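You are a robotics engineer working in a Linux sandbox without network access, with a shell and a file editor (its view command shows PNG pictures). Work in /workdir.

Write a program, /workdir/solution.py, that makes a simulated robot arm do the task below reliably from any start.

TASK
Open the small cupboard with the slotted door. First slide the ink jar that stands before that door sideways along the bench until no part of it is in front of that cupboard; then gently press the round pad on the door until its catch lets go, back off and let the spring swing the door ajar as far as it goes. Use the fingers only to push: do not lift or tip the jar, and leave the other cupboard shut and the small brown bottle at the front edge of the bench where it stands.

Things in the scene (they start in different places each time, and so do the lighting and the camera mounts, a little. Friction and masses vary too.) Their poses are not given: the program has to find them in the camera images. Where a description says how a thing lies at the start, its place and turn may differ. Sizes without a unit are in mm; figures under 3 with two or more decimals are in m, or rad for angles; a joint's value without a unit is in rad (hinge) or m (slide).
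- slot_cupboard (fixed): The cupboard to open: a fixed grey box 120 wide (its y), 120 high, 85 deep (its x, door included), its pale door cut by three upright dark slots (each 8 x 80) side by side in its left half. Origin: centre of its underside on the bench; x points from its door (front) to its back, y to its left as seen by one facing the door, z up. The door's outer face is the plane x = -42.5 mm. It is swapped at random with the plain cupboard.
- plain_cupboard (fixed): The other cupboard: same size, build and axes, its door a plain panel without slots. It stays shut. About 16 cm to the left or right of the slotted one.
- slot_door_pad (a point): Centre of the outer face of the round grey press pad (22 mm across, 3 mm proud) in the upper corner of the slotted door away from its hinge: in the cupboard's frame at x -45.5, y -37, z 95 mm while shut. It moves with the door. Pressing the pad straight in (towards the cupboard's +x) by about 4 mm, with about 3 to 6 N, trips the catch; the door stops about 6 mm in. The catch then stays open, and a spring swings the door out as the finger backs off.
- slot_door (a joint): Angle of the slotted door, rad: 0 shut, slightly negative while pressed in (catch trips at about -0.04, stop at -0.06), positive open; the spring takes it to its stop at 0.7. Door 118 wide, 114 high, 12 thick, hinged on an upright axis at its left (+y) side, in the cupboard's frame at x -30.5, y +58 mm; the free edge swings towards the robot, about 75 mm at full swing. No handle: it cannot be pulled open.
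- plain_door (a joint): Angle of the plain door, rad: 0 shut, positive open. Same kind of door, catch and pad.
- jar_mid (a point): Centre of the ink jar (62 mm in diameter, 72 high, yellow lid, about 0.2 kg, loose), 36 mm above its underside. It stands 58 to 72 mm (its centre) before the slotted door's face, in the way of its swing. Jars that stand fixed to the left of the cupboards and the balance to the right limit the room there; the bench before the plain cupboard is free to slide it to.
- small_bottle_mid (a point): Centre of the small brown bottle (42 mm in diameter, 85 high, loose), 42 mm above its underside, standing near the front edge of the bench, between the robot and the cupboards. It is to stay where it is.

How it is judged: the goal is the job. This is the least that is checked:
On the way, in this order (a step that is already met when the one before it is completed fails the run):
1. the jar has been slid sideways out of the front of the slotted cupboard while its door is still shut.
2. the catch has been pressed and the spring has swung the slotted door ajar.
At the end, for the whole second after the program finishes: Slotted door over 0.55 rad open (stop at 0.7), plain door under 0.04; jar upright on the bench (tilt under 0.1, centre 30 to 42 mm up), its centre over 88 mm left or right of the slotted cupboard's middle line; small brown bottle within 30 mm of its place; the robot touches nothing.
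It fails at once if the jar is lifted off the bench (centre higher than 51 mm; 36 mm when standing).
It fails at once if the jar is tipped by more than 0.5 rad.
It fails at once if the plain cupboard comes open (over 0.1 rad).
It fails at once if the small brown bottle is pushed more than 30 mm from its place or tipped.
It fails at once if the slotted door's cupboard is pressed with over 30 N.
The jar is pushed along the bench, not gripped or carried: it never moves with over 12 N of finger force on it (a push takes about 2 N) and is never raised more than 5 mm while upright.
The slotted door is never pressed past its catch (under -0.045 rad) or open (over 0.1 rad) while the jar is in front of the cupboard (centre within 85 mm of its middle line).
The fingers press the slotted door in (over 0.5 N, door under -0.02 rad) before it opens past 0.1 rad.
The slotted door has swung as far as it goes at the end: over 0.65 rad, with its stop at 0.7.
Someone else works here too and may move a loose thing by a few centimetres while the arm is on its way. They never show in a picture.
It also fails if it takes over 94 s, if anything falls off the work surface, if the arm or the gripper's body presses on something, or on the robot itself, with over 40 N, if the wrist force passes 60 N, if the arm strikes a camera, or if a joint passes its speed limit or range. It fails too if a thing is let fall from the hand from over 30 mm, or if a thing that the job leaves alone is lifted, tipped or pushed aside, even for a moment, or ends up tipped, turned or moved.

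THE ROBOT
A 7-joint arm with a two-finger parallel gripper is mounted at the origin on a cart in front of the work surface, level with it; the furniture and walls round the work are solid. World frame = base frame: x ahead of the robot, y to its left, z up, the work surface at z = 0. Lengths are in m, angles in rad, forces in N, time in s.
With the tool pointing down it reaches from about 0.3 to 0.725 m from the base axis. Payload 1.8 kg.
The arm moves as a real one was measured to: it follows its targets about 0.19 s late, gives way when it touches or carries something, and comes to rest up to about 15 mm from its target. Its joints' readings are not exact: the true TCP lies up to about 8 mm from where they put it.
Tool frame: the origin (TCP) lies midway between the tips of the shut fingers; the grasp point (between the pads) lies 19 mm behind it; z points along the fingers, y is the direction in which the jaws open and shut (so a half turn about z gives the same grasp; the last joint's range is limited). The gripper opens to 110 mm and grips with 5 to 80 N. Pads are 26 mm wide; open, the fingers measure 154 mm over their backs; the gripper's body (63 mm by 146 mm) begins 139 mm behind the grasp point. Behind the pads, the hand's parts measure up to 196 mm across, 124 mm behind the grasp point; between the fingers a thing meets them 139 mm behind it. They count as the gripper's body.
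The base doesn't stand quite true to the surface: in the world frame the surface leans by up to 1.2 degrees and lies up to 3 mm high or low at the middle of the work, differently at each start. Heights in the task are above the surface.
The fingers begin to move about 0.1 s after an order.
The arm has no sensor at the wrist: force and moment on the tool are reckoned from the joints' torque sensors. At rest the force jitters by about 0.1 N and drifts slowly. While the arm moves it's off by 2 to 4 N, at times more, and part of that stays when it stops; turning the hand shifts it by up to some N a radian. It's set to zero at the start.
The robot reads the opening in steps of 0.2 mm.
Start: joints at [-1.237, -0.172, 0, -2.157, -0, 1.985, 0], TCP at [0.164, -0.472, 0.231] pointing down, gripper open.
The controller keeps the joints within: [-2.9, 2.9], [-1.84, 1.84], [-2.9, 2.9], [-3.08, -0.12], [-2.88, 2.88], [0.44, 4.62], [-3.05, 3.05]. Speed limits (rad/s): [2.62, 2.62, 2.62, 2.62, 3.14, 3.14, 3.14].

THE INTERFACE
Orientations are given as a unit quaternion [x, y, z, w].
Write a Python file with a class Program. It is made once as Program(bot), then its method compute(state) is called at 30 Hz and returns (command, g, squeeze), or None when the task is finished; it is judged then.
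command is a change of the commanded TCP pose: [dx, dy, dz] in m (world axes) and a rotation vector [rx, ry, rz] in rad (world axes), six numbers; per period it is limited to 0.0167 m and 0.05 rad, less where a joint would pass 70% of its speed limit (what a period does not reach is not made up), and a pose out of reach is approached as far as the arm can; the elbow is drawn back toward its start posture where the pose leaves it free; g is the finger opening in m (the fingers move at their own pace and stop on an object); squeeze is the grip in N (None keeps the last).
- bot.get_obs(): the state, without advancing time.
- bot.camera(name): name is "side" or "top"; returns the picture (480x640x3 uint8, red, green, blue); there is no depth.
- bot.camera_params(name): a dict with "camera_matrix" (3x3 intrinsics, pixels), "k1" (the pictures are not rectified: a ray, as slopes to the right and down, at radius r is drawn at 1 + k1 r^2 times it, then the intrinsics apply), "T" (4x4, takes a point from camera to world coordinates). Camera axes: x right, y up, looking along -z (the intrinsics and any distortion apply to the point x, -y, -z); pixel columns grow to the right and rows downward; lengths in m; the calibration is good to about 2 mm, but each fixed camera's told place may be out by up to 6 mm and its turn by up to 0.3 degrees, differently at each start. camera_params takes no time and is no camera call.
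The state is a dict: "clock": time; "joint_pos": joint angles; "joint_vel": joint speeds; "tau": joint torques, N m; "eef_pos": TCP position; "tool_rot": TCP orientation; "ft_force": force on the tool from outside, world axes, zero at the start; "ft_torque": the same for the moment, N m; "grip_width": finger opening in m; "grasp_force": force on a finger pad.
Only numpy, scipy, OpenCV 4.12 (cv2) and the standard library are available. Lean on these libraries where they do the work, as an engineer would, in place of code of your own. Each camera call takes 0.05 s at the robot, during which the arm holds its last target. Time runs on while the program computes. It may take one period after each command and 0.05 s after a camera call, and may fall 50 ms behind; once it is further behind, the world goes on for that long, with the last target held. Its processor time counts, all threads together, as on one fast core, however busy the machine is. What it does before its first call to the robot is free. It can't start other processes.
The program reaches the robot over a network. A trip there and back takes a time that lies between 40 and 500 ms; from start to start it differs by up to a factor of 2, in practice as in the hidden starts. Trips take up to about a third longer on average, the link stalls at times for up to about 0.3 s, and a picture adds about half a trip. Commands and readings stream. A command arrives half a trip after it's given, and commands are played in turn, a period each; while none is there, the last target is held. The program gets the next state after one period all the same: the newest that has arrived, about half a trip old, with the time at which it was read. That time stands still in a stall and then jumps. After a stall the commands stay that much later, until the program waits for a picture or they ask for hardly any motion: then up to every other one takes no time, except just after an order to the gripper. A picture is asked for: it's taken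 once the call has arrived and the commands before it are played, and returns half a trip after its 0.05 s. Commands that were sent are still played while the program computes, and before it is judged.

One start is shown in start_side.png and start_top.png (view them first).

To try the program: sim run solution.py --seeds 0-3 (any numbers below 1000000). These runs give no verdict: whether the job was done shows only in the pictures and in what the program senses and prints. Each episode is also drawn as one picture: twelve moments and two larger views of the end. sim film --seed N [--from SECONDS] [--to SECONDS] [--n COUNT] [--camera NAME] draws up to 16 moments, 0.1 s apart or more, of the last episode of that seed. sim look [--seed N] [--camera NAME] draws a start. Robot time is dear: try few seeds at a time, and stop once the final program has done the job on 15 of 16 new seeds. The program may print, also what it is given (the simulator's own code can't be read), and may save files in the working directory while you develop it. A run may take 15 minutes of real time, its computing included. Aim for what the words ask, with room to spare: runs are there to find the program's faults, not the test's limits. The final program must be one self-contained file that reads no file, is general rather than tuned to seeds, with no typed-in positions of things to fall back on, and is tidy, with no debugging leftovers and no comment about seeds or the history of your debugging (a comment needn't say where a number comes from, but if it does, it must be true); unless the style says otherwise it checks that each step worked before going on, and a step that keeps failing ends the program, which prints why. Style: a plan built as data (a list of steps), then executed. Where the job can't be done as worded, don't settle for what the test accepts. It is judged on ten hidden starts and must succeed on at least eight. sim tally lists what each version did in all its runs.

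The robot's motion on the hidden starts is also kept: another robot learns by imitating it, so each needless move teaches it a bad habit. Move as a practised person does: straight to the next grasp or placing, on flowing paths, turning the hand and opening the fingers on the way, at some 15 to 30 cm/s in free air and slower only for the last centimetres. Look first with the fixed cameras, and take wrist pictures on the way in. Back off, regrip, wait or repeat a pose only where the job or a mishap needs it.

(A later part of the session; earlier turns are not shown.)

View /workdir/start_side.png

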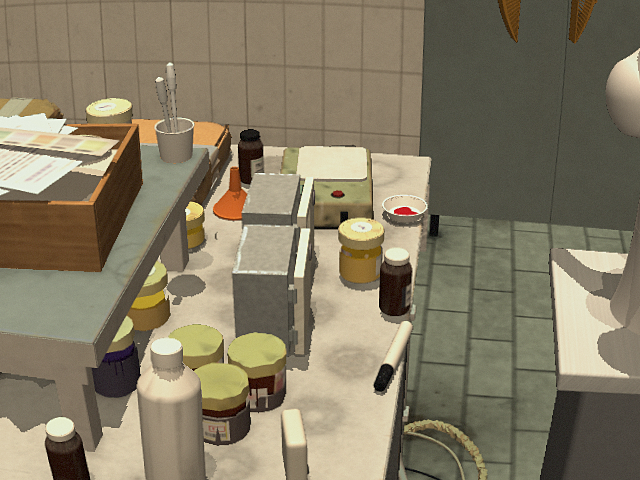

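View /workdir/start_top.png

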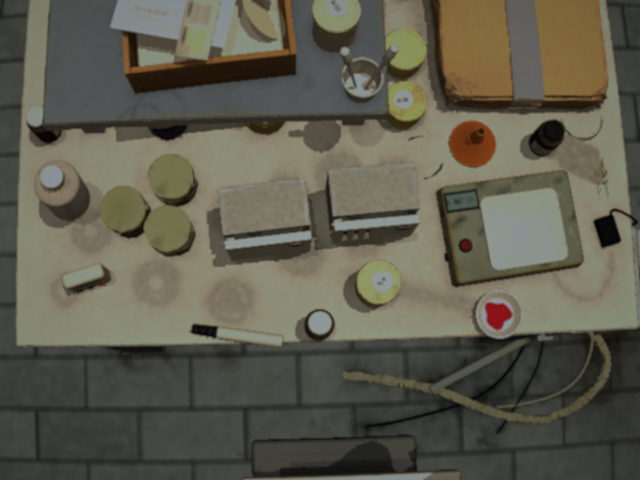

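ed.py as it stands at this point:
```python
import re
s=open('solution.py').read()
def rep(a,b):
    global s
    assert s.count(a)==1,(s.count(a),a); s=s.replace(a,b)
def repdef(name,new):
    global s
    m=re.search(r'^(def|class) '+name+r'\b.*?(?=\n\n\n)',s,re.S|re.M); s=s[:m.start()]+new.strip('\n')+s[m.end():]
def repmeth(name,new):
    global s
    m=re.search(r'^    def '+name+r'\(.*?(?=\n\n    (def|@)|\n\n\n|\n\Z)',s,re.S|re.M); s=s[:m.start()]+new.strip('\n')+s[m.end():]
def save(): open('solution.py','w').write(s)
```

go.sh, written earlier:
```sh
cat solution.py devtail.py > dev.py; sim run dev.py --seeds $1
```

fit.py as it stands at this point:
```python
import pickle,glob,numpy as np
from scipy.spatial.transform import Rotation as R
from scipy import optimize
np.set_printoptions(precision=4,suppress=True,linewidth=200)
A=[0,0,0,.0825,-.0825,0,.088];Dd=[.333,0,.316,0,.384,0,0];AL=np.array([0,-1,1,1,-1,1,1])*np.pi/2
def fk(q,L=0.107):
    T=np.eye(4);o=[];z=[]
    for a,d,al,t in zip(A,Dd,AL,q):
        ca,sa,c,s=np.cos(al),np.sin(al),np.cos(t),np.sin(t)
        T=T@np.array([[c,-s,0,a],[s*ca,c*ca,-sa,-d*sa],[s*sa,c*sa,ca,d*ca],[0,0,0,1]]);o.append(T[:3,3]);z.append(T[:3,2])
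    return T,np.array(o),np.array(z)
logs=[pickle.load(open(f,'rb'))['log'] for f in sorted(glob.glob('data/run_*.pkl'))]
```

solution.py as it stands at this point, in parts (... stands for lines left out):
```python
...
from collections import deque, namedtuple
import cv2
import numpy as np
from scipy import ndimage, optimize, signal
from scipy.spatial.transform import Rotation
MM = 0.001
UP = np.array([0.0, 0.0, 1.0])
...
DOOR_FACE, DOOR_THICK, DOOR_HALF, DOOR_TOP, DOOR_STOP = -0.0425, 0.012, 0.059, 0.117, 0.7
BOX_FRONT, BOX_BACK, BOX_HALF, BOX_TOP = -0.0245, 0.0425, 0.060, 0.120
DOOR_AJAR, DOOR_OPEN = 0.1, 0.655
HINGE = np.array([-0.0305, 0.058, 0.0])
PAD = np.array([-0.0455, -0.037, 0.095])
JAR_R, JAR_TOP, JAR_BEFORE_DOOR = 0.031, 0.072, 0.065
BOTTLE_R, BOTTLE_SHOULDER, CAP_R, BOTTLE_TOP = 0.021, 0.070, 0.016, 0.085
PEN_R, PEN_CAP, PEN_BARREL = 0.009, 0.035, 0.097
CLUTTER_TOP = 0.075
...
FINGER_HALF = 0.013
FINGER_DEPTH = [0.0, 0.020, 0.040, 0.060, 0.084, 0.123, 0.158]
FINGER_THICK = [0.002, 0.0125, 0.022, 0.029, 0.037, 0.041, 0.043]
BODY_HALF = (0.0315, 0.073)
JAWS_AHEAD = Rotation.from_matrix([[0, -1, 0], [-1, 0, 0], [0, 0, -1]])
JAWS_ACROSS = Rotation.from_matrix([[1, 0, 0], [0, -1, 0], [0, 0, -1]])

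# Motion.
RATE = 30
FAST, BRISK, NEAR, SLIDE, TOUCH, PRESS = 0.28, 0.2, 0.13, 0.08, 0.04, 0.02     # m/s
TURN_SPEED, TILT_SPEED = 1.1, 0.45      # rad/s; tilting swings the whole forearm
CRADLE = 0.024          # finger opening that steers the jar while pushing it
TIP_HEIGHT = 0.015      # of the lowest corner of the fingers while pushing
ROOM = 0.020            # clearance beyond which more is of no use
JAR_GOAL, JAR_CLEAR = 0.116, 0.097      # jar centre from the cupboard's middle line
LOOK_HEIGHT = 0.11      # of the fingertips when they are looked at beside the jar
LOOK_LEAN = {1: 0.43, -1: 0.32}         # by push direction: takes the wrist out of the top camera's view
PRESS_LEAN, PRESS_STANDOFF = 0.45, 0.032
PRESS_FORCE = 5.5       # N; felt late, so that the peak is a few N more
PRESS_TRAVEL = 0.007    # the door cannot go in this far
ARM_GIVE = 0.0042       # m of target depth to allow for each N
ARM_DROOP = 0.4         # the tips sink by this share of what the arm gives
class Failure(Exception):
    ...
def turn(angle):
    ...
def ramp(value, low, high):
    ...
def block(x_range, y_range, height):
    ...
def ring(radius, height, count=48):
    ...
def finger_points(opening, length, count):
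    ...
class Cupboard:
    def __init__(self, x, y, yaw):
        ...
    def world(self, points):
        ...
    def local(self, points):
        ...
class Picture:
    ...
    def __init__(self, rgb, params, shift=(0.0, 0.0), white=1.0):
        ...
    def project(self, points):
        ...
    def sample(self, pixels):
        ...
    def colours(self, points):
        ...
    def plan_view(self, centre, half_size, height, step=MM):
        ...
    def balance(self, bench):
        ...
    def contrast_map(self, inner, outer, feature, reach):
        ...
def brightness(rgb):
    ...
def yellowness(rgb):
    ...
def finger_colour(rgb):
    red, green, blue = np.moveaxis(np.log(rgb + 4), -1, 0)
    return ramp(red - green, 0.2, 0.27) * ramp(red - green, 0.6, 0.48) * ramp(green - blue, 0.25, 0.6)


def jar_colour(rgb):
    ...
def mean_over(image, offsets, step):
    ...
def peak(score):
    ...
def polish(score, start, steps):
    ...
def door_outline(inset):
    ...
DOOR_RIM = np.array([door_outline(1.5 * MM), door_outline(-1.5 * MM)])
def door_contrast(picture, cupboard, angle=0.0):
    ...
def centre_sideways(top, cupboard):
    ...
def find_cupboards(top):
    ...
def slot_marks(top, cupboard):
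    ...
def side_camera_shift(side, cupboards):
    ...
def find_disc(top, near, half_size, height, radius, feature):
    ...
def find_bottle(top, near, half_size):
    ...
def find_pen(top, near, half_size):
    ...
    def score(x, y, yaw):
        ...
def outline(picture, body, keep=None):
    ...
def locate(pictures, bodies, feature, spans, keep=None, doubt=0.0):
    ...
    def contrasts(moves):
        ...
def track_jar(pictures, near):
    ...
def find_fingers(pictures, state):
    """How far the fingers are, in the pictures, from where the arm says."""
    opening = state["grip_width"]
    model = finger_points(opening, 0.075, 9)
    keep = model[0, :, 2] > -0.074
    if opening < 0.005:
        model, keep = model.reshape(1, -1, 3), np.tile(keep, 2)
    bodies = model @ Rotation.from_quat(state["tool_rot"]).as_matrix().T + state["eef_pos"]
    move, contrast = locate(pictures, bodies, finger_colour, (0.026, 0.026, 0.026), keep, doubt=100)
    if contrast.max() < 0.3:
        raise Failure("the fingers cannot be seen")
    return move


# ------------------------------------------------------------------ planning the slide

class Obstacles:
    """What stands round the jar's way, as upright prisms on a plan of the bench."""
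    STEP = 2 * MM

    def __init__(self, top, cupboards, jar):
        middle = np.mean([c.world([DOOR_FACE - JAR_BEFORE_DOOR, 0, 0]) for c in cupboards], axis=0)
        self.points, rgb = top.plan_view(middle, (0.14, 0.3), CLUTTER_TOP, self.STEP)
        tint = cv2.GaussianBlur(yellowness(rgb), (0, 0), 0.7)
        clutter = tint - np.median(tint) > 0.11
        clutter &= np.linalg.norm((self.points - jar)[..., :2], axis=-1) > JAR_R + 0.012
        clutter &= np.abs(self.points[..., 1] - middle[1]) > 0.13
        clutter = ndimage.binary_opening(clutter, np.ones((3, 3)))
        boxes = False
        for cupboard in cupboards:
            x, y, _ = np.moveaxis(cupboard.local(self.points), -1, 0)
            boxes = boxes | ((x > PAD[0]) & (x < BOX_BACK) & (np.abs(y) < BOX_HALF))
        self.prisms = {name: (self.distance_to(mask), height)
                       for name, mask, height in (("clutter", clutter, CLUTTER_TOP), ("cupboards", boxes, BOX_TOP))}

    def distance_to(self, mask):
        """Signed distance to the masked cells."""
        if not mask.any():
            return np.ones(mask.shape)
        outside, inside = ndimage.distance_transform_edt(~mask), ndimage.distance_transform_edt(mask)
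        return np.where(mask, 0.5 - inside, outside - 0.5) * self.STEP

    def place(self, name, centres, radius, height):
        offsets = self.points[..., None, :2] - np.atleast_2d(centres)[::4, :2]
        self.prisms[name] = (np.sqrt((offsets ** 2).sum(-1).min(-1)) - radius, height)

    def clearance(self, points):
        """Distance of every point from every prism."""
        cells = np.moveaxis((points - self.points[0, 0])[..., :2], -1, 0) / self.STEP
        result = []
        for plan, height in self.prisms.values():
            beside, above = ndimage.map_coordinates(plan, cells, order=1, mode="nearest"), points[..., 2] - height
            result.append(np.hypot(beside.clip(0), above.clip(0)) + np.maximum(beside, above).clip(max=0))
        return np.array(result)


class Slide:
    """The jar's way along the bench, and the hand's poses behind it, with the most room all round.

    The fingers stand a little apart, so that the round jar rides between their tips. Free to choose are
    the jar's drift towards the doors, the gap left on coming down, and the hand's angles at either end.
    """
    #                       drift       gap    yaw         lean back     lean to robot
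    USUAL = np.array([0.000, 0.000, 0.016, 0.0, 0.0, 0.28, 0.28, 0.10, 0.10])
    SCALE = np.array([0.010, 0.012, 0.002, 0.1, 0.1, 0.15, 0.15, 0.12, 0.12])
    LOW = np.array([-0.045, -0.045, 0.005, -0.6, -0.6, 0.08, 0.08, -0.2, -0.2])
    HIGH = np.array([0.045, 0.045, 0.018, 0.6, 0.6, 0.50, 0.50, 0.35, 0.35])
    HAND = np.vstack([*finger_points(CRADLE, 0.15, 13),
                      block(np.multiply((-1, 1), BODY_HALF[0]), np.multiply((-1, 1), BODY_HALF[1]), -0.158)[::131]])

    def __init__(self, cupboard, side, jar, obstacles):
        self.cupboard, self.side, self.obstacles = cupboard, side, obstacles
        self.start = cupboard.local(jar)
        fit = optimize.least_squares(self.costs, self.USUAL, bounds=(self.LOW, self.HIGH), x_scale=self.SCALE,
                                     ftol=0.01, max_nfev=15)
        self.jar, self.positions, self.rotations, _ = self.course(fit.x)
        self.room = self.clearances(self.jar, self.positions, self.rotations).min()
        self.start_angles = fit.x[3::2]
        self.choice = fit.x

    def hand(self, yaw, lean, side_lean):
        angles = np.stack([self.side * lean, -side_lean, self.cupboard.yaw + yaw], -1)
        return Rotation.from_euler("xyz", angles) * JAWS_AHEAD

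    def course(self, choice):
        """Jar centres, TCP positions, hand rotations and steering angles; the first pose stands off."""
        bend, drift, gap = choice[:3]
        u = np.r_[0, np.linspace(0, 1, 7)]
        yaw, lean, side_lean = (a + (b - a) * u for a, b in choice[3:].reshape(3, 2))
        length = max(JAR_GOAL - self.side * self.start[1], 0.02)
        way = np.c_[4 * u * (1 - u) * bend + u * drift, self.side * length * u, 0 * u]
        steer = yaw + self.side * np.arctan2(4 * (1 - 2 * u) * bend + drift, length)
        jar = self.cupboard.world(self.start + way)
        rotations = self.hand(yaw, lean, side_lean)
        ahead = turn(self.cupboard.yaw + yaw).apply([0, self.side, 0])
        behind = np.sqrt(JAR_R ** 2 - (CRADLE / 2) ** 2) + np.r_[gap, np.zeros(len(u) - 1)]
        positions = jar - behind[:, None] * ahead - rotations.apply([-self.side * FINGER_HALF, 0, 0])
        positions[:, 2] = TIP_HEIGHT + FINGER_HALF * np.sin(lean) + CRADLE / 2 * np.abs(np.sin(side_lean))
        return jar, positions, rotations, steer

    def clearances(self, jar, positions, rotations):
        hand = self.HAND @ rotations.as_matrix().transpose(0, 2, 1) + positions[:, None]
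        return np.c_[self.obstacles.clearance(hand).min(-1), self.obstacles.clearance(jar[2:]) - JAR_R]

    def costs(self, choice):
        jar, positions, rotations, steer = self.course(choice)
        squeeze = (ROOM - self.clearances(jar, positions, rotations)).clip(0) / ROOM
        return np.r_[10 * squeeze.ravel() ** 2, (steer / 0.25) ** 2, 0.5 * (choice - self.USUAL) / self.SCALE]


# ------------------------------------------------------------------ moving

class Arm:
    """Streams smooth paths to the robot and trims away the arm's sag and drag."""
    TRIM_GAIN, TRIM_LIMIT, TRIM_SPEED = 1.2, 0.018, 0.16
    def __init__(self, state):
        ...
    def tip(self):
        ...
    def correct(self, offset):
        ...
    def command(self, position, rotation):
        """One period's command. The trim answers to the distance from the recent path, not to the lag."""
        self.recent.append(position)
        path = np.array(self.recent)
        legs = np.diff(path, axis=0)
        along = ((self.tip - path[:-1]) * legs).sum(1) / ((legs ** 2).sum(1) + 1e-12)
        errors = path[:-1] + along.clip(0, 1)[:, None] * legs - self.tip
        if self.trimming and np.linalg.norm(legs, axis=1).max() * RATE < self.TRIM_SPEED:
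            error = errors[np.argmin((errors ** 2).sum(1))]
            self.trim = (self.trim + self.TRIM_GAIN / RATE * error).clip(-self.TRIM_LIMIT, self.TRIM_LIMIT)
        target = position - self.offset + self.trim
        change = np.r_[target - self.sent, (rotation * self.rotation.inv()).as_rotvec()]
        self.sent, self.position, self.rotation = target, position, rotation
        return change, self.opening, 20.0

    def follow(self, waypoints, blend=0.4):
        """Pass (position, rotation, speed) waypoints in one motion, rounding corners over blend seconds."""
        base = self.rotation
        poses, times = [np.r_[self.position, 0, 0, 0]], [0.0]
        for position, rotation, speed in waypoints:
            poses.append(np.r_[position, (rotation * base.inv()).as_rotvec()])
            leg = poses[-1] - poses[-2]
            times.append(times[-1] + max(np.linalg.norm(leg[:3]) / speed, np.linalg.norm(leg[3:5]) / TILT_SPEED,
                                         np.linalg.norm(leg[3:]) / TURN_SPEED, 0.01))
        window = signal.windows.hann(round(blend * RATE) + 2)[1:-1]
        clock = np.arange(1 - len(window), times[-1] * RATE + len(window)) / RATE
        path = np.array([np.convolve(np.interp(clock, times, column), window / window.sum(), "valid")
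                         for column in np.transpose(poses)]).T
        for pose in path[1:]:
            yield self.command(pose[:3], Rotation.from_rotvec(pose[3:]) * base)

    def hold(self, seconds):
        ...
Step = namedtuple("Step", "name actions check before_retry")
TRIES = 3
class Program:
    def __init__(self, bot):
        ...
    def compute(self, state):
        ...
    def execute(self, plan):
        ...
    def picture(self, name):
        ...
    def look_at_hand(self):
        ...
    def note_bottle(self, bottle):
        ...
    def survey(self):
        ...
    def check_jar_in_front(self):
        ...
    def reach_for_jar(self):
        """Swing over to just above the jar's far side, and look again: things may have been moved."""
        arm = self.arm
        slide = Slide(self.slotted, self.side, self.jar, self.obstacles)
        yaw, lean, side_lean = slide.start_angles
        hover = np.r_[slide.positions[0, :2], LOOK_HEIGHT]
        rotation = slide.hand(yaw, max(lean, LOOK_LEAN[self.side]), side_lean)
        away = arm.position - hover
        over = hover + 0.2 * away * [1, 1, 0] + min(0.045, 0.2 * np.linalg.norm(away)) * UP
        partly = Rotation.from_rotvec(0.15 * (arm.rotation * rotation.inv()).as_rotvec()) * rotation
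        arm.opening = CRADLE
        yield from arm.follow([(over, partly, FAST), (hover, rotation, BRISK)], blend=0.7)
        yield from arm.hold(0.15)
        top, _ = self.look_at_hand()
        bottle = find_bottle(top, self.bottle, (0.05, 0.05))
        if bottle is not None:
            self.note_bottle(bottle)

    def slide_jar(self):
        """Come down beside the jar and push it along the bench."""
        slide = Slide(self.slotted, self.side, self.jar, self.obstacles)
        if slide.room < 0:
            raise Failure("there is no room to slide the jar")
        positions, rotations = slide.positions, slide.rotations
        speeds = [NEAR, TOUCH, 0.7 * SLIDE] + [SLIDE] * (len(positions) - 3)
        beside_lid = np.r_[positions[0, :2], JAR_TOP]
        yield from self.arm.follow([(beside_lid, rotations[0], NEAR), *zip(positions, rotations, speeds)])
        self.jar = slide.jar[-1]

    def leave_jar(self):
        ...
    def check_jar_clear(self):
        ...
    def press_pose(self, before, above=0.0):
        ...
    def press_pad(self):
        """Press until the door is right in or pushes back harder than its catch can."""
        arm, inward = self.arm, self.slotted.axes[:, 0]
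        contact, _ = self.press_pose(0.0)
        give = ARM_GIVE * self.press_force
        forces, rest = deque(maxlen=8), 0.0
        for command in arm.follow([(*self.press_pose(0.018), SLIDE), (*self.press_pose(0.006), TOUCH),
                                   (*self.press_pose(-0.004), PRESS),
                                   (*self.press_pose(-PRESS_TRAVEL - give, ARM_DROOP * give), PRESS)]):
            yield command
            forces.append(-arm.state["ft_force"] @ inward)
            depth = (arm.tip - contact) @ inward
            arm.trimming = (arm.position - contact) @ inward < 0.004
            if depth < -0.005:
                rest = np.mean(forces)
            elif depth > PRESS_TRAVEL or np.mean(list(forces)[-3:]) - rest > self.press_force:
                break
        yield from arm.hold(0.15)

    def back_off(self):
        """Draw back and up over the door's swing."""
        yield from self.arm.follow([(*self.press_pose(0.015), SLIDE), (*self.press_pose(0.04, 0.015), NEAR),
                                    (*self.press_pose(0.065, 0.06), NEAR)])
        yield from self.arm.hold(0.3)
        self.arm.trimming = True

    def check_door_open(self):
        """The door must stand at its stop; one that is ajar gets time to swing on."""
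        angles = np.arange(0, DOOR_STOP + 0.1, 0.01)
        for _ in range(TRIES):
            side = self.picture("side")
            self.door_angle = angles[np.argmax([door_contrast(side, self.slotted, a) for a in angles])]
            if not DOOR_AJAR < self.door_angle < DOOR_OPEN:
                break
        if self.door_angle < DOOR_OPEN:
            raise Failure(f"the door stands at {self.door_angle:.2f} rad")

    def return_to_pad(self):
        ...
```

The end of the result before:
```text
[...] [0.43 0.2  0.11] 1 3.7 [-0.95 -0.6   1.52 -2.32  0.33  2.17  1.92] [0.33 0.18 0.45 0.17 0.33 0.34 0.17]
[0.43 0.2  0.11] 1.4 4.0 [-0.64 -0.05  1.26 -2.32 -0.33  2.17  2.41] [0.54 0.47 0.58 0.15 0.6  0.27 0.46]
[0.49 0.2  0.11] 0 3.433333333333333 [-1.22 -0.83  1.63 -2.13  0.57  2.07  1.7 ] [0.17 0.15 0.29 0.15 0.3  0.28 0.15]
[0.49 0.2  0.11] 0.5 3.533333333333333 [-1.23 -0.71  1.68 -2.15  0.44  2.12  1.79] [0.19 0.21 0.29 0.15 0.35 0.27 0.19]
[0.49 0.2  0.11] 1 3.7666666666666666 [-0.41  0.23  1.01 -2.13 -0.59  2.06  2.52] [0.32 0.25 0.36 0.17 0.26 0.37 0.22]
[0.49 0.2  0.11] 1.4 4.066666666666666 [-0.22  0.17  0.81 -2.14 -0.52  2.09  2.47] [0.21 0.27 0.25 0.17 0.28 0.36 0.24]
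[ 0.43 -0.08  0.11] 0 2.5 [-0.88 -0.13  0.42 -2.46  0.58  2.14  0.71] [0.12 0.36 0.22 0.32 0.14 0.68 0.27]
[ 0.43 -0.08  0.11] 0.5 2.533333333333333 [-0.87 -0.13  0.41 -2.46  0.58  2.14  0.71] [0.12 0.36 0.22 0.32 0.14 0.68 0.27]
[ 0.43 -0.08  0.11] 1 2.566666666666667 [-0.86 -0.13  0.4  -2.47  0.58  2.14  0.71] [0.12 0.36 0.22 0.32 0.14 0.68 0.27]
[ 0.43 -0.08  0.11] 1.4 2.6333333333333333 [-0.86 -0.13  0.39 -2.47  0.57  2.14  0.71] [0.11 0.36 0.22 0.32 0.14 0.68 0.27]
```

```bash
cd /workdir; cat > ik2.py <<'E'
exec(open('ik.py').read().split('for hover')[0])
for k in (0,.003,.005,.007,.01,.015):
  out=[]
  for l in logs:
    q=Q0.copy();E=[]
    for a,b in zip(l,l[1:]):
        if a['cmd'] is None: break
        q=step(q,a['sent'],R.from_quat(a['rot']),k)
        if b['npic']!=a['npic'] and b['npic'] in(4,6): E.append(np.abs(q-b['st']['joint_pos']).max())
    out+=E
  print(k,np.array(out))
E
python3 ik2.py
```

```text
0 [0.16 0.54 0.42 0.83 0.49 1.14 0.14 0.5  0.14 0.69 0.54 0.57]
0.003 [0.16 0.51 0.42 0.8  0.48 1.16 0.14 0.49 0.14 0.68 0.55 0.62]
0.005 [0.16 0.5  0.43 0.78 0.48 1.16 0.13 0.48 0.14 0.68 0.56 0.63]
0.007 [0.16 0.48 0.43 0.76 0.48 1.16 0.13 0.48 0.14 0.68 0.57 0.63]
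0.01 [0.16 0.46 0.44 0.73 0.48 1.15 0.13 0.48 0.14 0.68 0.58 0.63]
0.015 [0.16 0.43 0.45 0.68 0.48 1.13 0.13 0.48 0.14 0.68 0.6  0.6 ]
```

```bash
cd /workdir; cat > ik2.py <<'E'
exec(open('ik.py').read().split('for hover')[0])
def step(q,p,r,k,w):
    for i in range(2):
        a,b,J=pose(q);P=np.linalg.pinv(J);q=q+P@np.r_[p-a,(r*b.inv()).as_rotvec()]+(k*(np.eye(7)-P@J)@(w*(Q0-q)) if i==0 else 0)
    return q
for w in ([0,0,1,0,0,0,0],[0,1,1,1,1,1,0],[0,1,1,1,1,1,1],[1,1,1,1,1,1,0]):
 for k in (.01,.02,.033,.06):
  out=[]
  for l in logs:
    q=Q0.copy();E=[]
    for a,b in zip(l,l[1:]):
        if a['cmd'] is None: break
        q=step(q,a['sent'],R.from_quat(a['rot']),k,np.array(w))
        if b['npic']!=a['npic'] and b['npic'] in(4,6): E.append((q-b['st']['joint_pos'])[2])
    out+=E
  print(w,k,np.array(out))
print(np.array([b['st']['joint_pos'] for l in logs for a,b in zip(l,l[1:]) if b['npic']!=a['npic'] and b['npic'] in(4,6)]))
E
python3 ik2.py
```

```text
[0, 0, 1, 0, 0, 0, 0] 0.01 [ 0.1   0.12 -0.1   0.36  0.24  0.5   0.06  0.06  0.06 -0.03 -0.1   0.26]
[0, 0, 1, 0, 0, 0, 0] 0.02 [ 0.04  0.02 -0.07  0.26  0.21  0.33 -0.   -0.04  0.   -0.14 -0.07  0.28]
[0, 0, 1, 0, 0, 0, 0] 0.033 [-0.01 -0.02 -0.04  0.1   0.04 -0.25 -0.06 -0.07 -0.06 -0.18 -0.03  0.42]
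[0, 0, 1, 0, 0, 0, 0] 0.06 [-0.09 -0.04 -1.2  -0.62 -0.68 -0.28 -0.15 -0.06 -0.14 -0.17 -1.32 -0.79]
[0, 1, 1, 1, 1, 1, 0] 0.01 [ 0.06  0.05 -0.02 -0.02  0.21  0.28  0.06  0.04  0.06 -0.05 -0.04 -0.08]
[0, 1, 1, 1, 1, 1, 0] 0.02 [-0.01 -0.06  0.04 -0.14  0.06 -0.12 -0.01 -0.07 -0.01 -0.17  0.02 -0.17]
[0, 1, 1, 1, 1, 1, 0] 0.033 [-0.09 -0.12 -0.97 -0.54 -0.4  -0.2  -0.07 -0.11 -0.07 -0.22 -1.06 -0.74]
[0, 1, 1, 1, 1, 1, 0] 0.06 [-0.19 -0.15 -1.42 -0.48 -0.81 -0.14 -0.15 -0.12 -0.15 -0.23 -1.47 -0.69]
[0, 1, 1, 1, 1, 1, 1] 0.01 [ 0.09  0.05 -0.11  0.34  0.24  0.62  0.06  0.03  0.07 -0.07 -0.13  0.27]
[0, 1, 1, 1, 1, 1, 1] 0.02 [ 0.04 -0.08 -0.11  0.26  0.24  0.58  0.   -0.08  0.   -0.2  -0.14  0.2 ]
[0, 1, 1, 1, 1, 1, 1] 0.033 [-0.01 -0.14 -0.13  0.18  0.24  0.51 -0.06 -0.13 -0.06 -0.26 -0.15  0.12]
[0, 1, 1, 1, 1, 1, 1] 0.06 [-0.08 -0.19 -0.14  0.09  0.24  0.43 -0.14 -0.15 -0.14 -0.3  -0.17  0.01]
[1, 1, 1, 1, 1, 1, 0] 0.01 [ 0.13  0.33 -0.04  0.05  0.22  0.35  0.13  0.35  0.13  0.26 -0.06 -0.02]
[1, 1, 1, 1, 1, 1, 0] 0.02 [ 0.11  0.3   0.01 -0.03  0.18  0.31  0.12  0.36  0.13  0.29 -0.02 -0.08]
[1, 1, 1, 1, 1, 1, 0] 0.033 [ 0.1   0.28  0.03 -0.04  0.08  0.24  0.12  0.38  0.13  0.31  0.   -0.11]
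[1, 1, 1, 1, 1, 1, 0] 0.06 [ 0.09  0.25  0.03 -0.02 -0.16  0.31  0.12  0.42  0.13  0.36 -0.91 -0.15]
[[-0.78 -0.31  0.22 -2.62  0.64  2.19  0.66]
 [-0.19 -0.39  0.05 -2.92  0.4   2.88 -0.27]
 [-1.16 -0.57  1.74 -2.17  0.12  2.05  2.13]
 [-0.14 -0.38  0.44 -2.88 -0.18  2.91  0.71]
 [-0.72 -0.43  1.22 -2.48  0.07  2.25  1.98]
 [ 0.18 -0.32  0.03 -2.82 -0.69  2.83  1.12]
 [-0.76  0.01  0.27 -2.29  0.43  2.07  0.71]
 [-0.05 -0.27 -0.16 -2.82  0.2   2.94 -0.29]
 [-0.77 -0.    0.26 -2.28  0.48  2.    0.65]
 [-0.1  -0.24 -0.07 -2.75  0.23  2.85 -0.18]
 [-1.28 -0.37  1.77 -2.21  0.02  2.23  2.29]
 [-0.39 -0.3   0.65 -2.79 -0.12  2.94  0.63]]
```

```bash
cd /workdir; cat > ik2.py <<'E'
exec(open('ik.py').read().split('for hover')[0])
w=np.array([0,1,1,1,1,1,0])
def step(q,p,r):
    for i in range(2):
        a,b,J=pose(q);P=np.linalg.pinv(J);q=q+P@np.r_[p-a,(r*b.inv()).as_rotvec()]+(K*(np.eye(7)-P@J)@(w*(Q0-q)) if i==0 else 0)
    return q
K=.016
for hover,side in (((.43,.15,.11),-1),((.43,.21,.11),-1),((.49,.19,.11),-1)):
  for bul,zp,rp in ((0,3,1),(1,3,1),(1,3,3),(1,1.5,3),(1.4,3,1),(1.4,3,3),(1,3,.4),(0,3,3)):
    p,r,_=pose(Q0);arm=Arm(dict(eef_pos=p,tool_rot=r.as_quat(),grip_width=0));arm.trimming=False;hover=np.array(hover)
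    rot=Rotation.from_euler('xyz',[side*LOOK_LEAN[side],-.1,0])*JAWS_AHEAD
    way=[]
    for u in np.linspace(0,1,9)[1:]:
        lin=p+(hover-p)*u;rad=np.hypot(*p[:2])*(1-u)+u*np.hypot(*hover[:2]);n=np.hypot(*lin[:2])
        lin[:2]*=(n+bul*(rad-n))/n;lin[2]=hover[2]+(p[2]-hover[2])*(1-u**zp)
        way.append((lin,Rotation.from_rotvec(u**rp*(rot*r.inv()).as_rotvec())*r,FAST))
    Q=run(way,Q0,arm,.7)
    r2=Rotation.from_euler('xyz',[side*.28,-.1,0])*JAWS_AHEAD
    D=run([(np.r_[hover[:2],.07],r2,NEAR),(np.r_[hover[:2],.02],r2,NEAR)],Q[-1],arm,.4)
    print(hover,bul,zp,rp,round(len(Q)/30,1),Q[-1],np.abs(np.diff(D,axis=0)*30).max(0),np.abs(np.diff(Q,axis=0)*30).max().round(2))
E
python3 ik2.py
```

```text
[0.43 0.15 0.11] 0 3 1 3.2 [-0.84 -0.46  1.36 -2.43  0.16  2.25  1.96] [0.91 0.32 0.96 0.18 0.24 0.44 0.24] 0.96
[0.43 0.15 0.11] 1 3 1 3.5 [-0.54 -0.2   1.07 -2.43 -0.19  2.25  2.23] [0.3  0.53 0.36 0.16 0.74 0.36 0.59] 1.02
[0.43 0.15 0.11] 1 3 3 3.5 [-0.5  -0.19  1.03 -2.43 -0.21  2.25  2.24] [0.28 0.49 0.33 0.16 0.69 0.36 0.55] 1.41
[0.43 0.15 0.11] 1 1.5 3 3.4 [-0.47 -0.18  1.   -2.43 -0.23  2.24  2.25] [0.26 0.47 0.31 0.16 0.64 0.36 0.52] 1.44
[0.43 0.15 0.11] 1.4 3 1 3.7 [-0.31 -0.14  0.84 -2.42 -0.28  2.23  2.29] [0.2  0.4  0.24 0.16 0.52 0.38 0.43] 0.89
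[0.43 0.15 0.11] 1.4 3 3 3.7 [-0.29 -0.14  0.81 -2.42 -0.29  2.23  2.29] [0.19 0.39 0.23 0.16 0.5  0.38 0.42] 1.28
[0.43 0.15 0.11] 1 3 0.4 3.6 [-0.58 -0.21  1.1  -2.43 -0.18  2.25  2.21] [0.33 0.56 0.38 0.16 0.8  0.36 0.63] 0.86
[0.43 0.15 0.11] 0 3 3 3.2 [-0.84 -0.46  1.36 -2.43  0.15  2.25  1.96] [0.92 0.32 0.97 0.18 0.25 0.44 0.24] 1.27
[0.43 0.21 0.11] 0 3 1 3.4 [-0.95 -0.49  1.55 -2.31  0.2   2.19  2.03] [0.5  0.17 0.57 0.19 0.25 0.41 0.1 ] 1.11
[0.43 0.21 0.11] 1 3 1 3.7 [-0.38  0.    1.03 -2.3  -0.38  2.15  2.46] [0.32 0.35 0.36 0.17 0.42 0.36 0.35] 1.17
[0.43 0.21 0.11] 1 3 3 3.7 [-0.31  0.    0.96 -2.3  -0.38  2.15  2.46] [0.29 0.34 0.33 0.18 0.4  0.37 0.34] 1.55
[0.43 0.21 0.11] 1 1.5 3 3.7 [-0.27  0.    0.92 -2.3  -0.38  2.15  2.46] [0.27 0.34 0.31 0.18 0.39 0.38 0.33] 1.55
[0.43 0.21 0.11] 1.4 3 1 4.1 [-0.09  0.    0.73 -2.3  -0.38  2.15  2.46] [0.2  0.31 0.24 0.18 0.33 0.39 0.29] 0.86
[0.43 0.21 0.11] 1.4 3 3 4.1 [-0.06  0.    0.7  -2.3  -0.38  2.15  2.46] [0.19 0.31 0.23 0.18 0.32 0.4  0.28] 1.26
[0.43 0.21 0.11] 1 3 0.4 3.8 [-0.46  0.    1.1  -2.3  -0.38  2.15  2.46] [0.36 0.36 0.4  0.17 0.45 0.35 0.36] 1.03
[0.43 0.21 0.11] 0 3 3 3.4 [-0.95 -0.48  1.55 -2.31  0.19  2.19  2.03] [0.5  0.18 0.58 0.19 0.26 0.41 0.11] 1.28
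[0.49 0.19 0.11] 0 3 1 3.4 [-1.28 -0.45  1.77 -2.18  0.14  2.2   1.99] [0.3  0.25 0.36 0.17 0.31 0.35 0.18] 1.83
[0.49 0.19 0.11] 1 3 1 3.7 [-0.21  0.15  0.78 -2.16 -0.5   2.11  2.45] [0.25 0.26 0.29 0.17 0.25 0.38 0.22] 1.15
[0.49 0.19 0.11] 1 3 3 3.7 [-0.15  0.14  0.71 -2.16 -0.49  2.12  2.44] [0.23 0.26 0.26 0.17 0.24 0.38 0.22] 1.53
[0.49 0.19 0.11] 1 1.5 3 3.7 [-0.13  0.14  0.69 -2.16 -0.49  2.12  2.44] [0.22 0.26 0.26 0.17 0.24 0.38 0.22] 1.52
[0.49 0.19 0.11] 1.4 3 1 4.0 [-0.03  0.13  0.59 -2.16 -0.47  2.13  2.42] [0.19 0.26 0.22 0.17 0.22 0.39 0.21] 0.86
[0.49 0.19 0.11] 1.4 3 3 4.0 [ 0.01  0.12  0.55 -2.17 -0.46  2.13  2.42] [0.17 0.25 0.21 0.17 0.21 0.39 0.2 ] 1.27
[0.49 0.19 0.11] 1 3 0.4 3.8 [-0.27  0.16  0.84 -2.16 -0.52  2.11  2.46] [0.28 0.26 0.32 0.17 0.25 0.37 0.22] 1.02
[0.49 0.19 0.11] 0 3 3 3.4 [-1.3  -0.41  1.79 -2.18  0.09  2.21  2.03] [0.29 0.27 0.35 0.17 0.34 0.35 0.21] 2.58
```

```bash
cd /workdir; cat > e1.py <<'E'
from ed import *
rep("ramp(green - blue, 0.25, 0.6)","ramp(green - blue, 0.1, 0.25)")
rep("ramp(red - green, 0.2, 0.27) * ramp(red - green, 0.6, 0.48)","ramp(red - green, 0.18, 0.26) * ramp(red - green, 0.6, 0.48)")
rep("JAR_GOAL, JAR_CLEAR = 0.116, 0.097 ","JAR_GOAL, JAR_CLEAR = 0.120, 0.095 ")
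rep("TRIM_GAIN, TRIM_LIMIT, TRIM_SPEED = 1.2, 0.018, 0.16","TRIM_GAIN, TRIM_LIMIT, TRIM_SPEED = 1.0, 0.015, 0.16")
rep('''        """One period's command. The trim answers to the distance from the recent path, not to the lag."""''',
'''        """One period's command.

        The trim answers to the distance from the recent path. Along the path its effect cannot be told
        from the lag, so there it fades.
        """''')
rep('''            error = errors[np.argmin((errors ** 2).sum(1))]
''','''            nearest = np.argmin((errors ** 2).sum(1))
            leg = legs[nearest]
            error = errors[nearest] - leg * (leg @ self.trim) / (leg @ leg + (0.5 * MM) ** 2)
''')
rep("def follow(self, waypoints, blend=0.4)","def follow(self, waypoints, blend=0.7)")
rep("0.000, 0.000, 0.016,","0.000, 0.000, 0.020,")
rep("0.045, 0.045, 0.018,","0.045, 0.045, 0.022,")
rep("0.010, 0.012, 0.002,","0.010, 0.012, 0.0015,")
rep('''        away = arm.position - hover
        over = hover + 0.2 * away * [1, 1, 0] + min(0.045, 0.2 * np.linalg.norm(away)) * UP
        partly = Rotation.from_rotvec(0.15 * (arm.rotation * rotation.inv()).as_rotvec()) * rotation
        arm.opening = CRADLE
        yield from arm.follow([(over, partly, FAST), (hover, rotation, BRISK)], blend=0.7)
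''','''        arm.opening = CRADLE
        yield from arm.follow(arm.swing(hover, rotation))
''')
rep('''    def hold(''','''    def swing(self, position, rotation):
        """Waypoints round the base that keep their height until late. A chord would wind the elbow out."""
        u = np.linspace(0, 1, 17)[1:]
        start, end = complex(*self.position[:2]), complex(*position[:2])
        sweep = np.angle(end / start)
        radius = abs(start) + (abs(end) - abs(start)) * u + 0.08 * sweep ** 2 * u * (1 - u)
        angle = np.angle(start) + sweep * u
        height = self.position[2] + (position[2] - self.position[2]) * u ** 5
        turns = Rotation.from_rotvec(np.outer(u, (rotation * self.rotation.inv()).as_rotvec()))
        points = np.c_[radius * np.cos(angle), radius * np.sin(angle), height]
        return zip(points, turns * self.rotation, np.where(u < 0.9, FAST, BRISK))

    def hold(''')
rep('''        yield from self.arm.follow([(beside_lid, rotations[0], NEAR), *zip(positions, rotations, speeds)])
''','''        rest, forces = np.array(arm.state["ft_force"]), deque(maxlen=3)
        for command in arm.follow([(beside_lid, rotations[0], NEAR), *zip(positions, rotations, speeds)]):
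            yield command
            forces.append(arm.state["ft_force"])
            if np.linalg.norm(np.mean(forces, axis=0) - rest) > BLOCKED_FORCE:
                yield from arm.follow([(np.r_[arm.tip[:2], LOOK_HEIGHT], arm.rotation, NEAR)], blend=0.3)
                raise Failure("the fingers met something firm")
''')
rep('''push it along the bench."""
''','''push it along the bench."""
        arm = self.arm
''')
rep("ROOM = 0.020 ","BLOCKED_FORCE = 10.0    # N; far more than sliding the jar takes\nROOM = 0.020 ")
rep("FAST, BRISK, NEAR, SLIDE, TOUCH, PRESS = 0.28, 0.2, 0.13, 0.08, 0.04, 0.02 ","FAST, BRISK, NEAR, SLIDE, TOUCH, PRESS = 0.3, 0.18, 0.12, 0.08, 0.045, 0.02")
rep('''            side = self.picture("side")
            self.door_angle = angles[np.argmax([door_contrast(side,''','''            top = self.picture("top")
            self.door_angle = angles[np.argmax([door_contrast(top,''')
rep("ARM_DROOP * give), PRESS)]):","ARM_DROOP * give), PRESS)], blend=0.4):")
rep("(*self.press_pose(0.065, 0.06), NEAR)])","(*self.press_pose(0.065, 0.06), BRISK)], blend=0.5)")
save()
E
python3 e1.py; mkdir -p old; mv data/run_* old/
cat > summ.py <<'E'
import pickle,sys,glob,os
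exec(open('solution.py').read())
np.set_printoptions(precision=0,suppress=True,linewidth=200,floatmode='fixed')
for f in sorted(glob.glob('data/run_*.pkl'),key=os.path.getmtime):
    d=pickle.load(open(f,'rb'));k=Cupboard(*d['cup']);L=[e for e in d['log'] if e['npic']==4][1:]
    ref=k.local(np.array([e['pos'] for e in L]));tip=k.local(np.array([e['st']['eef_pos']+e['off'] for e in L]))
    from scipy.spatial import cKDTree
    rf=np.array([np.interp(np.arange(0,len(ref),.1),np.arange(len(ref)),c) for c in ref.T]).T
    e=(tip-rf[cKDTree(rf).query(tip)[1]])*1e3;e[:,1]*=d['side'];low=np.where(tip[:,2]<.03)[0]
    ds=slice(np.argmax(tip[:,2]<.09),low[0]);ps=slice(low[0],low[-1]);rs=slice(low[-1],None)
    mm=lambda v:np.array([v.min(),v.max()])
    # true clearances from the logged hand poses
    top=Picture(*d['pics'][0][1:3]);pl=Cupboard(*d['plain']);top.balance(k.world([-.1,.08*d['side'],0]))
    ob=Obstacles(top,[k,pl],k.world([-.1075,0,0]));ob.place('b',d['bottle'],BOTTLE_R,BOTTLE_SHOULDER);ob.place('c',d['bottle'],CAP_R,BOTTLE_TOP)
    pen=find_pen(top,k.world([-.18,.08*d['side'],0]),(.09,.26));ob.place('p',pen,PEN_R,.018)
    A=[x for x in d['log'] if x['npic'] in(2,4)]
    H=np.array([finger_points(x['st']['grip_width'],.15,16).reshape(-1,3)@Rotation.from_quat(x['st']['tool_rot']).as_matrix().T+x['st']['eef_pos']+L[0]['off'] for x in A])
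    P=[x for x in d['log'] if x['npic']==6];pt=np.array([k.local(x['st']['eef_pos']+x['off']+Rotation.from_quat(x['st']['tool_rot']).apply([.013,0,0]))-PAD for x in P])*1e3;c=pt[pt[:,0]>-1]
    Q=np.array([x['st']['joint_pos'] for x in d['log']])
    print(f[9:16],int(d['side']),'desc x',mm(e[ds,0]),'y',mm(e[ds,1]),'push x',mm(e[ps,0]),'zmin %.0f'%(H[...,2].min()*1e3),'rise x',mm(e[rs,0]),'clear(clut,cup,bot,cap,pen)',ob.clearance(H).min((1,2))*1e3,'pad',*( [mm(c[:,j]) for j in range(3)] if len(c) else []),'q3 %.1f q4 %.2f'%(Q[:,2].max(),Q[:,3].min()))
E
sh go.sh 6,10,11,7 | grep -v drawn; python3 summ.py
```

```text
seed 6: ran (20.33 s, 0.48 s of it while the program computed)
  peaks (forces smoothed over 0.04 s; joint_speed as a share of its limit): {'wrist_N': 7.57, 'joint_speed': 0.43}
  printed:
      loc jar [ -6.5 -23.5   0. ] [0.51 0.7 ]
      bottle [0.3706 0.0372]
      slide start [-0.1134 -0.0237] room 15.8 [ 0.     0.009  0.02   0.039 -0.012  0.28   0.426  0.101  0.121]
      loc fin [-4.   3.5 -0. ] [0.86 0.91]
      loc jar [0. 0. 0.] [0.55 0.6 ]
      bottle [0.3706 0.0372]
      slide start [-0.1134 -0.0237] room 15.8 [ 0.     0.009  0.02   0.039 -0.012  0.28   0.426  0.101  0.121]
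      loc fin [-0.5 -4.  -1. ] [0.8  0.98]
      loc jar [7.5 3.  0. ] [0.33 0.58]
    Done: the jar is aside and the door is open.
    log 553_116 side -1.0 door 0.7000000000000001 jar [-0.0971 -0.1168  0.    ] bottle [-0.1806 -0.0844  0.    ]
seed 10: ran (19.96 s, 0.53 s of it while the program computed)
  peaks (forces smoothed over 0.04 s; joint_speed as a share of its limit): {'wrist_N': 7.11, 'joint_speed': 0.39}
  printed:
      loc jar [ 7.5 16.   0. ] [0.49 0.29]
      bottle [0.3685 0.0421]
      slide start [-0.1013  0.0165] room 10.9 [-0.005 -0.004  0.012 -0.17   0.028  0.085  0.295  0.191  0.111]
      loc fin [-6.  8.  2.] [0.74 0.54]
      loc jar [0. 0. 0.] [0.48 0.23]
      bottle [0.3685 0.0421]
      slide start [-0.1013  0.0165] room 10.9 [-0.005 -0.004  0.012 -0.17   0.028  0.085  0.295  0.191  0.111]
      loc fin [-1.5  1.   0.5] [0.73 0.49]
      loc jar [3.  0.5 0. ] [0.3  0.44]
    Done: the jar is aside and the door is open.
    log 584_117 side -1.0 door 0.7000000000000001 jar [-0.1021 -0.1193  0.    ] bottle [-0.2098 -0.0926  0.    ]
seed 11: ran (19.9 s, 0.46 s of it while the program computed)
  peaks (forces smoothed over 0.04 s; joint_speed as a share of its limit): {'wrist_N': 6.93, 'joint_speed': 0.37}
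  printed:
      loc jar [ 1.5 -8.5  0. ] [0.49 0.54]
      bottle [ 0.3538 -0.0007]
      slide start [-0.1052 -0.0083] room 17.9 [-0.    -0.001  0.02  -0.001  0.004  0.228  0.28   0.114  0.107]
      loc fin [-12.5   4.5   5.5] [0.92 0.74]
      loc jar [0. 0. 0.] [0.49 0.49]
      bottle [ 0.3538 -0.0007]
      slide start [-0.1052 -0.0083] room 17.9 [-0.    -0.001  0.02  -0.001  0.004  0.228  0.28   0.114  0.107]
      loc fin [-9.5 -2.5  4. ] [0.75 0.82]
      loc jar [0. 0. 0.] [0.31 0.49]
    Done: the jar is aside and the door is open.
    log 564_115 side -1.0 door 0.7000000000000001 jar [-0.106 -0.12   0.   ] bottle [-0.1987 -0.1358  0.    ]
seed 7: ran (19.67 s, 0.4 s of it while the program computed)
  peaks (forces smoothed over 0.04 s; joint_speed as a share of its limit): {'wrist_N': 9.07, 'joint_speed': 0.28}
  printed:
      loc jar [ 0.  -8.5  0. ] [0.54 0.38]
      bottle [0.3644 0.0199]
      slide start [-0.107  -0.0085] room 19.4 [-0.    -0.     0.02  -0.    -0.001  0.28   0.28   0.101  0.101]
      loc fin [3.5 5.  0.5] [0.8 0.8]
      loc jar [0. 0. 0.] [0.56 0.38]
      bottle [0.3644 0.0189]
      slide start [-0.107  -0.0085] room 19.4 [-0.    -0.     0.02  -0.    -0.001  0.28   0.28   0.101  0.101]
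      loc fin [-2.5  0.5  3.5] [0.98 0.47]
      loc jar [-4.5 -4.5  0. ] [0.59 0.51]
    Done: the jar is aside and the door is open.
    log 566_994 side 1.0 door 0.7000000000000001 jar [-0.1114  0.1153  0.    ] bottle [-0.2029  0.0125  0.    ]
4 run
584_117 -1 desc x [-4.  6.] y [-2.  6.] push x [-5.  5.] zmin 8 rise x [-4.  6.] clear(clut,cup,bot,cap,pen) [ 9. 13. 41. 41. 72.] pad [-1. 10.] [-3.  1.] [-1.  4.] q3 0.6 q4 -2.84
566_994 1 desc x [-3.  6.] y [2. 5.] push x [-4.  6.] zmin 11 rise x [-4.  7.] clear(clut,cup,bot,cap,pen) [43. 13. 29. 28. 54.] pad [-1.  8.] [-2.  0.] [-1.  3.] q3 0.3 q4 -2.94
553_116 -1 desc x [-0.  2.] y [1. 2.] push x [-1.  6.] zmin 9 rise x [-1.  7.] clear(clut,cup,bot,cap,pen) [40. 12. 20. 23. 29.] pad [-1. 10.] [-1.  2.] [-1.  4.] q3 0.7 q4 -2.91
564_115 -1 desc x [-1.  3.] y [1. 3.] push x [-2.  3.] zmin 9 rise x [-3. 11.] clear(clut,cup,bot,cap,pen) [23. 12. 58. 63. 53.] pad [-1. 10.] [-3.  1.] [-1.  5.] q3 0.6 q4 -2.87
```

```bash
cd /workdir; sed -i 's/^TIP_HEIGHT = 0.015/TIP_HEIGHT = 0.017/' solution.py; mv data/run_* old/; sh go.sh 20-25 | grep -v drawn; python3 summ.py
```

```text
seed 20: ran (19.16 s, 0.54 s of it while the program computed)
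  peaks (forces smoothed over 0.04 s; joint_speed as a share of its limit): {'wrist_N': 11.19, 'joint_speed': 0.33}
  printed:
      loc jar [0.5 6.  0. ] [0.55 0.57]
      bottle [ 0.3575 -0.0118]
      slide start [-0.107  0.006] room 14.9 [ 0.001  0.01   0.019 -0.019 -0.038  0.173  0.221  0.103  0.123]
      loc fin [ 0.5 -4.  -0. ] [0.19 0.83]
      loc jar [0. 0. 0.] [0.52 0.6 ]
      bottle [ 0.3575 -0.0118]
      slide start [-0.107  0.006] room 14.9 [ 0.001  0.01   0.019 -0.019 -0.038  0.173  0.221  0.103  0.123]
      loc fin [-6. -6.  5.] [0.41 0.83]
      loc jar [-5.  -1.5  0. ] [0.65 0.69]
    Done: the jar is aside and the door is open.
    log 542_948 side 1.0 door 0.71 jar [-0.1024  0.1185  0.    ] bottle [-0.1843  0.0412  0.    ]
seed 21: ran (19.93 s, 0.53 s of it while the program computed)
  peaks (forces smoothed over 0.04 s; joint_speed as a share of its limit): {'wrist_N': 6.65, 'joint_speed': 0.47}
  printed:
      loc jar [  0.5 -16.    0. ] [0.6  0.32]
      bottle [0.3679 0.0481]
      slide start [-0.1057 -0.0159] room 14.9 [ 0.002  0.01   0.02   0.086 -0.083  0.273  0.5    0.115  0.328]
      loc fin [-0.5 10.5  3. ] [0.84 0.88]
      loc jar [0. 0. 0.] [0.6  0.33]
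      bottle [0.3679 0.0481]
      slide start [-0.1057 -0.0159] room 14.9 [ 0.002  0.01   0.02   0.086 -0.083  0.273  0.5    0.115  0.328]
      loc fin [3.5 2.5 1. ] [0.92 0.98]
      loc jar [6.  1.5 0. ] [0.41 0.42]
    Done: the jar is aside and the door is open.
    log 540_123 side -1.0 door 0.71 jar [-0.0902 -0.118   0.    ] bottle [-0.1659 -0.0895  0.    ]
seed 22: ran (18.65 s, 0.41 s of it while the program computed)
  peaks (forces smoothed over 0.04 s; joint_speed as a share of its limit): {'wrist_N': 9.09, 'joint_speed': 0.32}
  printed:
      loc jar [1. 3. 0.] [0.47 0.49]
      bottle [0.3621 0.0019]
      slide start [-0.1064  0.003 ] room 19.1 [-0.     0.     0.02  -0.001 -0.002  0.28   0.28   0.102  0.103]
      loc fin [-0.5  3.5  5. ] [0.89 0.82]
      loc jar [0. 0. 0.] [0.55 0.48]
      bottle [0.3621 0.0019]
      slide start [-0.1064  0.003 ] room 19.1 [-0.     0.     0.02  -0.001 -0.002  0.28   0.28   0.102  0.103]
      loc fin [-7. -0. 12.] [0.98 0.66]
      loc jar [-3.  -7.5  0. ] [0.44 0.59]
    Done: the jar is aside and the door is open.
    log 566_971 side 1.0 door 0.7000000000000001 jar [-0.1095  0.1126  0.    ] bottle [-0.2037  0.0352  0.    ]
seed 23: ran (20.67 s, 0.53 s of it while the program computed)
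  peaks (forces smoothed over 0.04 s; joint_speed as a share of its limit): {'wrist_N': 7.98, 'joint_speed': 0.35}
  printed:
      loc jar [-0.5 -6.   0. ] [0.74 0.62]
      bottle [0.3645 0.0071]
      slide start [-0.1075 -0.006 ] room 16.7 [-0.001 -0.     0.02  -0.056  0.001  0.096  0.28   0.113  0.102]
      loc fin [-4.   2.5  2. ] [0.8  0.94]
      loc jar [0. 0. 0.] [0.77 0.54]
      bottle [0.3645 0.0061]
      slide start [-0.1075 -0.006 ] room 16.7 [-0.001 -0.     0.02  -0.056  0.001  0.096  0.28   0.113  0.102]
      loc fin [-1.  -5.5 -0. ] [0.82 0.98]
      loc jar [4.5 1.  0. ] [0.31 0.55]
    Done: the jar is aside and the door is open.
    log 559_122 side -1.0 door 0.7000000000000001 jar [-0.1036 -0.1186  0.    ] bottle [-0.184  -0.1324  0.    ]
seed 24: ran (18.77 s, 0.45 s of it while the program computed)
  peaks (forces smoothed over 0.04 s; joint_speed as a share of its limit): {'wrist_N': 9.89, 'joint_speed': 0.32}
  printed:
      loc jar [ 7.  11.5  0. ] [0.38 0.39]
      bottle [0.3532 0.0455]
      slide start [-0.1005  0.0115] room 17.0 [-0.001 -0.002  0.02   0.012 -0.012  0.135  0.278  0.153  0.12 ]
      loc fin [-3. 13. -2.] [0.73 0.75]
      loc jar [0. 0. 0.] [0.47 0.41]
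      bottle [0.3532 0.0455]
      slide start [-0.1005  0.0115] room 17.0 [-0.001 -0.002  0.02   0.012 -0.012  0.135  0.278  0.153  0.12 ]
      loc fin [-10.   10.    5.5] [0.98 0.84]
      loc jar [ -1. -10.   0.] [0.35 0.62]
    Done: the jar is aside and the door is open.
    log 570_960 side 1.0 door 0.7000000000000001 jar [-0.1035  0.11    0.    ] bottle [-0.2171  0.0854  0.    ]
seed 25: ran (21.5 s, 0.37 s of it while the program computed)
  peaks (forces smoothed over 0.04 s; joint_speed as a share of its limit): {'wrist_N': 7.57, 'joint_speed': 0.36}
  printed:
      loc jar [-4. 14.  0.] [0.63 0.62]
      bottle [ 0.3651 -0.0014]
      slide start [-0.1118  0.0139] room 8.2 [-0.002  0.016  0.02   0.019  0.073  0.284  0.279  0.092  0.151]
      loc fin [-9.5  3.   1. ] [0.77 0.95]
      loc jar [0. 0. 0.] [0.66 0.56]
      bottle [ 0.3651 -0.0024]
      slide start [-0.1118  0.0139] room 8.2 [-0.002  0.016  0.02   0.017  0.076  0.283  0.279  0.093  0.149]
      loc fin [-6.5 -3.5 -0. ] [0.93 0.93]
      loc jar [0. 0. 0.] [0.41 0.56]
    Done: the jar is aside and the door is open.
    log 523_122 side -1.0 door 0.7000000000000001 jar [-0.096 -0.12   0.   ] bottle [-0.1561 -0.1278  0.    ]
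6 run
542_948 1 desc x [-4.  8.] y [1. 6.] push x [-5.  5.] zmin 13 rise x [-4.  7.] clear(clut,cup,bot,cap,pen) [23.  9. 16. 15. 60.] pad [-1.  8.] [-1.  1.] [-2.  3.] q3 0.2 q4 -2.96
540_123 -1 desc x [0. 3.] y [0. 2.] push x [-1.  5.] zmin 10 rise x [-3.  9.] clear(clut,cup,bot,cap,pen) [38. 13. 20. 25. 35.] pad [-1.  9.] [-1.  2.] [-2.  3.] q3 0.7 q4 -2.96
566_971 1 desc x [-1.  6.] y [3. 7.] push x [-2.  3.] zmin 12 rise x [-4.  7.] clear(clut,cup,bot,cap,pen) [28. 15. 29. 29. 40.] pad [-1.  7.] [-1. -0.] [-2.  3.] q3 0.3 q4 -2.91
559_122 -1 desc x [-4.  6.] y [-1.  7.] push x [-5.  5.] zmin 10 rise x [-1.  5.] clear(clut,cup,bot,cap,pen) [22. 14. 50. 55. 47.] pad [-1.  9.] [-3.  1.] [-1.  4.] q3 0.6 q4 -2.89
570_960 1 desc x [-5.  7.] y [2. 4.] push x [-5.  5.] zmin 13 rise x [-4.  3.] clear(clut,cup,bot,cap,pen) [23. 14. 48. 49. 76.] pad [-1.  8.] [-2. -1.] [-1.  3.] q3 0.3 q4 -2.88
Traceback (most recent call last):
  File "/workdir/summ.py", line 15, in <module>
    pen=find_pen(top,k.world([-.18,.08*d['side'],0]),(.09,.26));ob.place('p',pen,PEN_R,.018)
                                                                ~~~~~~~~^^^^^^^^^^^^^^^^^^^^
  File "<string>", line 399, in place
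TypeError: unsupported operand type(s) for -: 'float' and 'NoneType'
```

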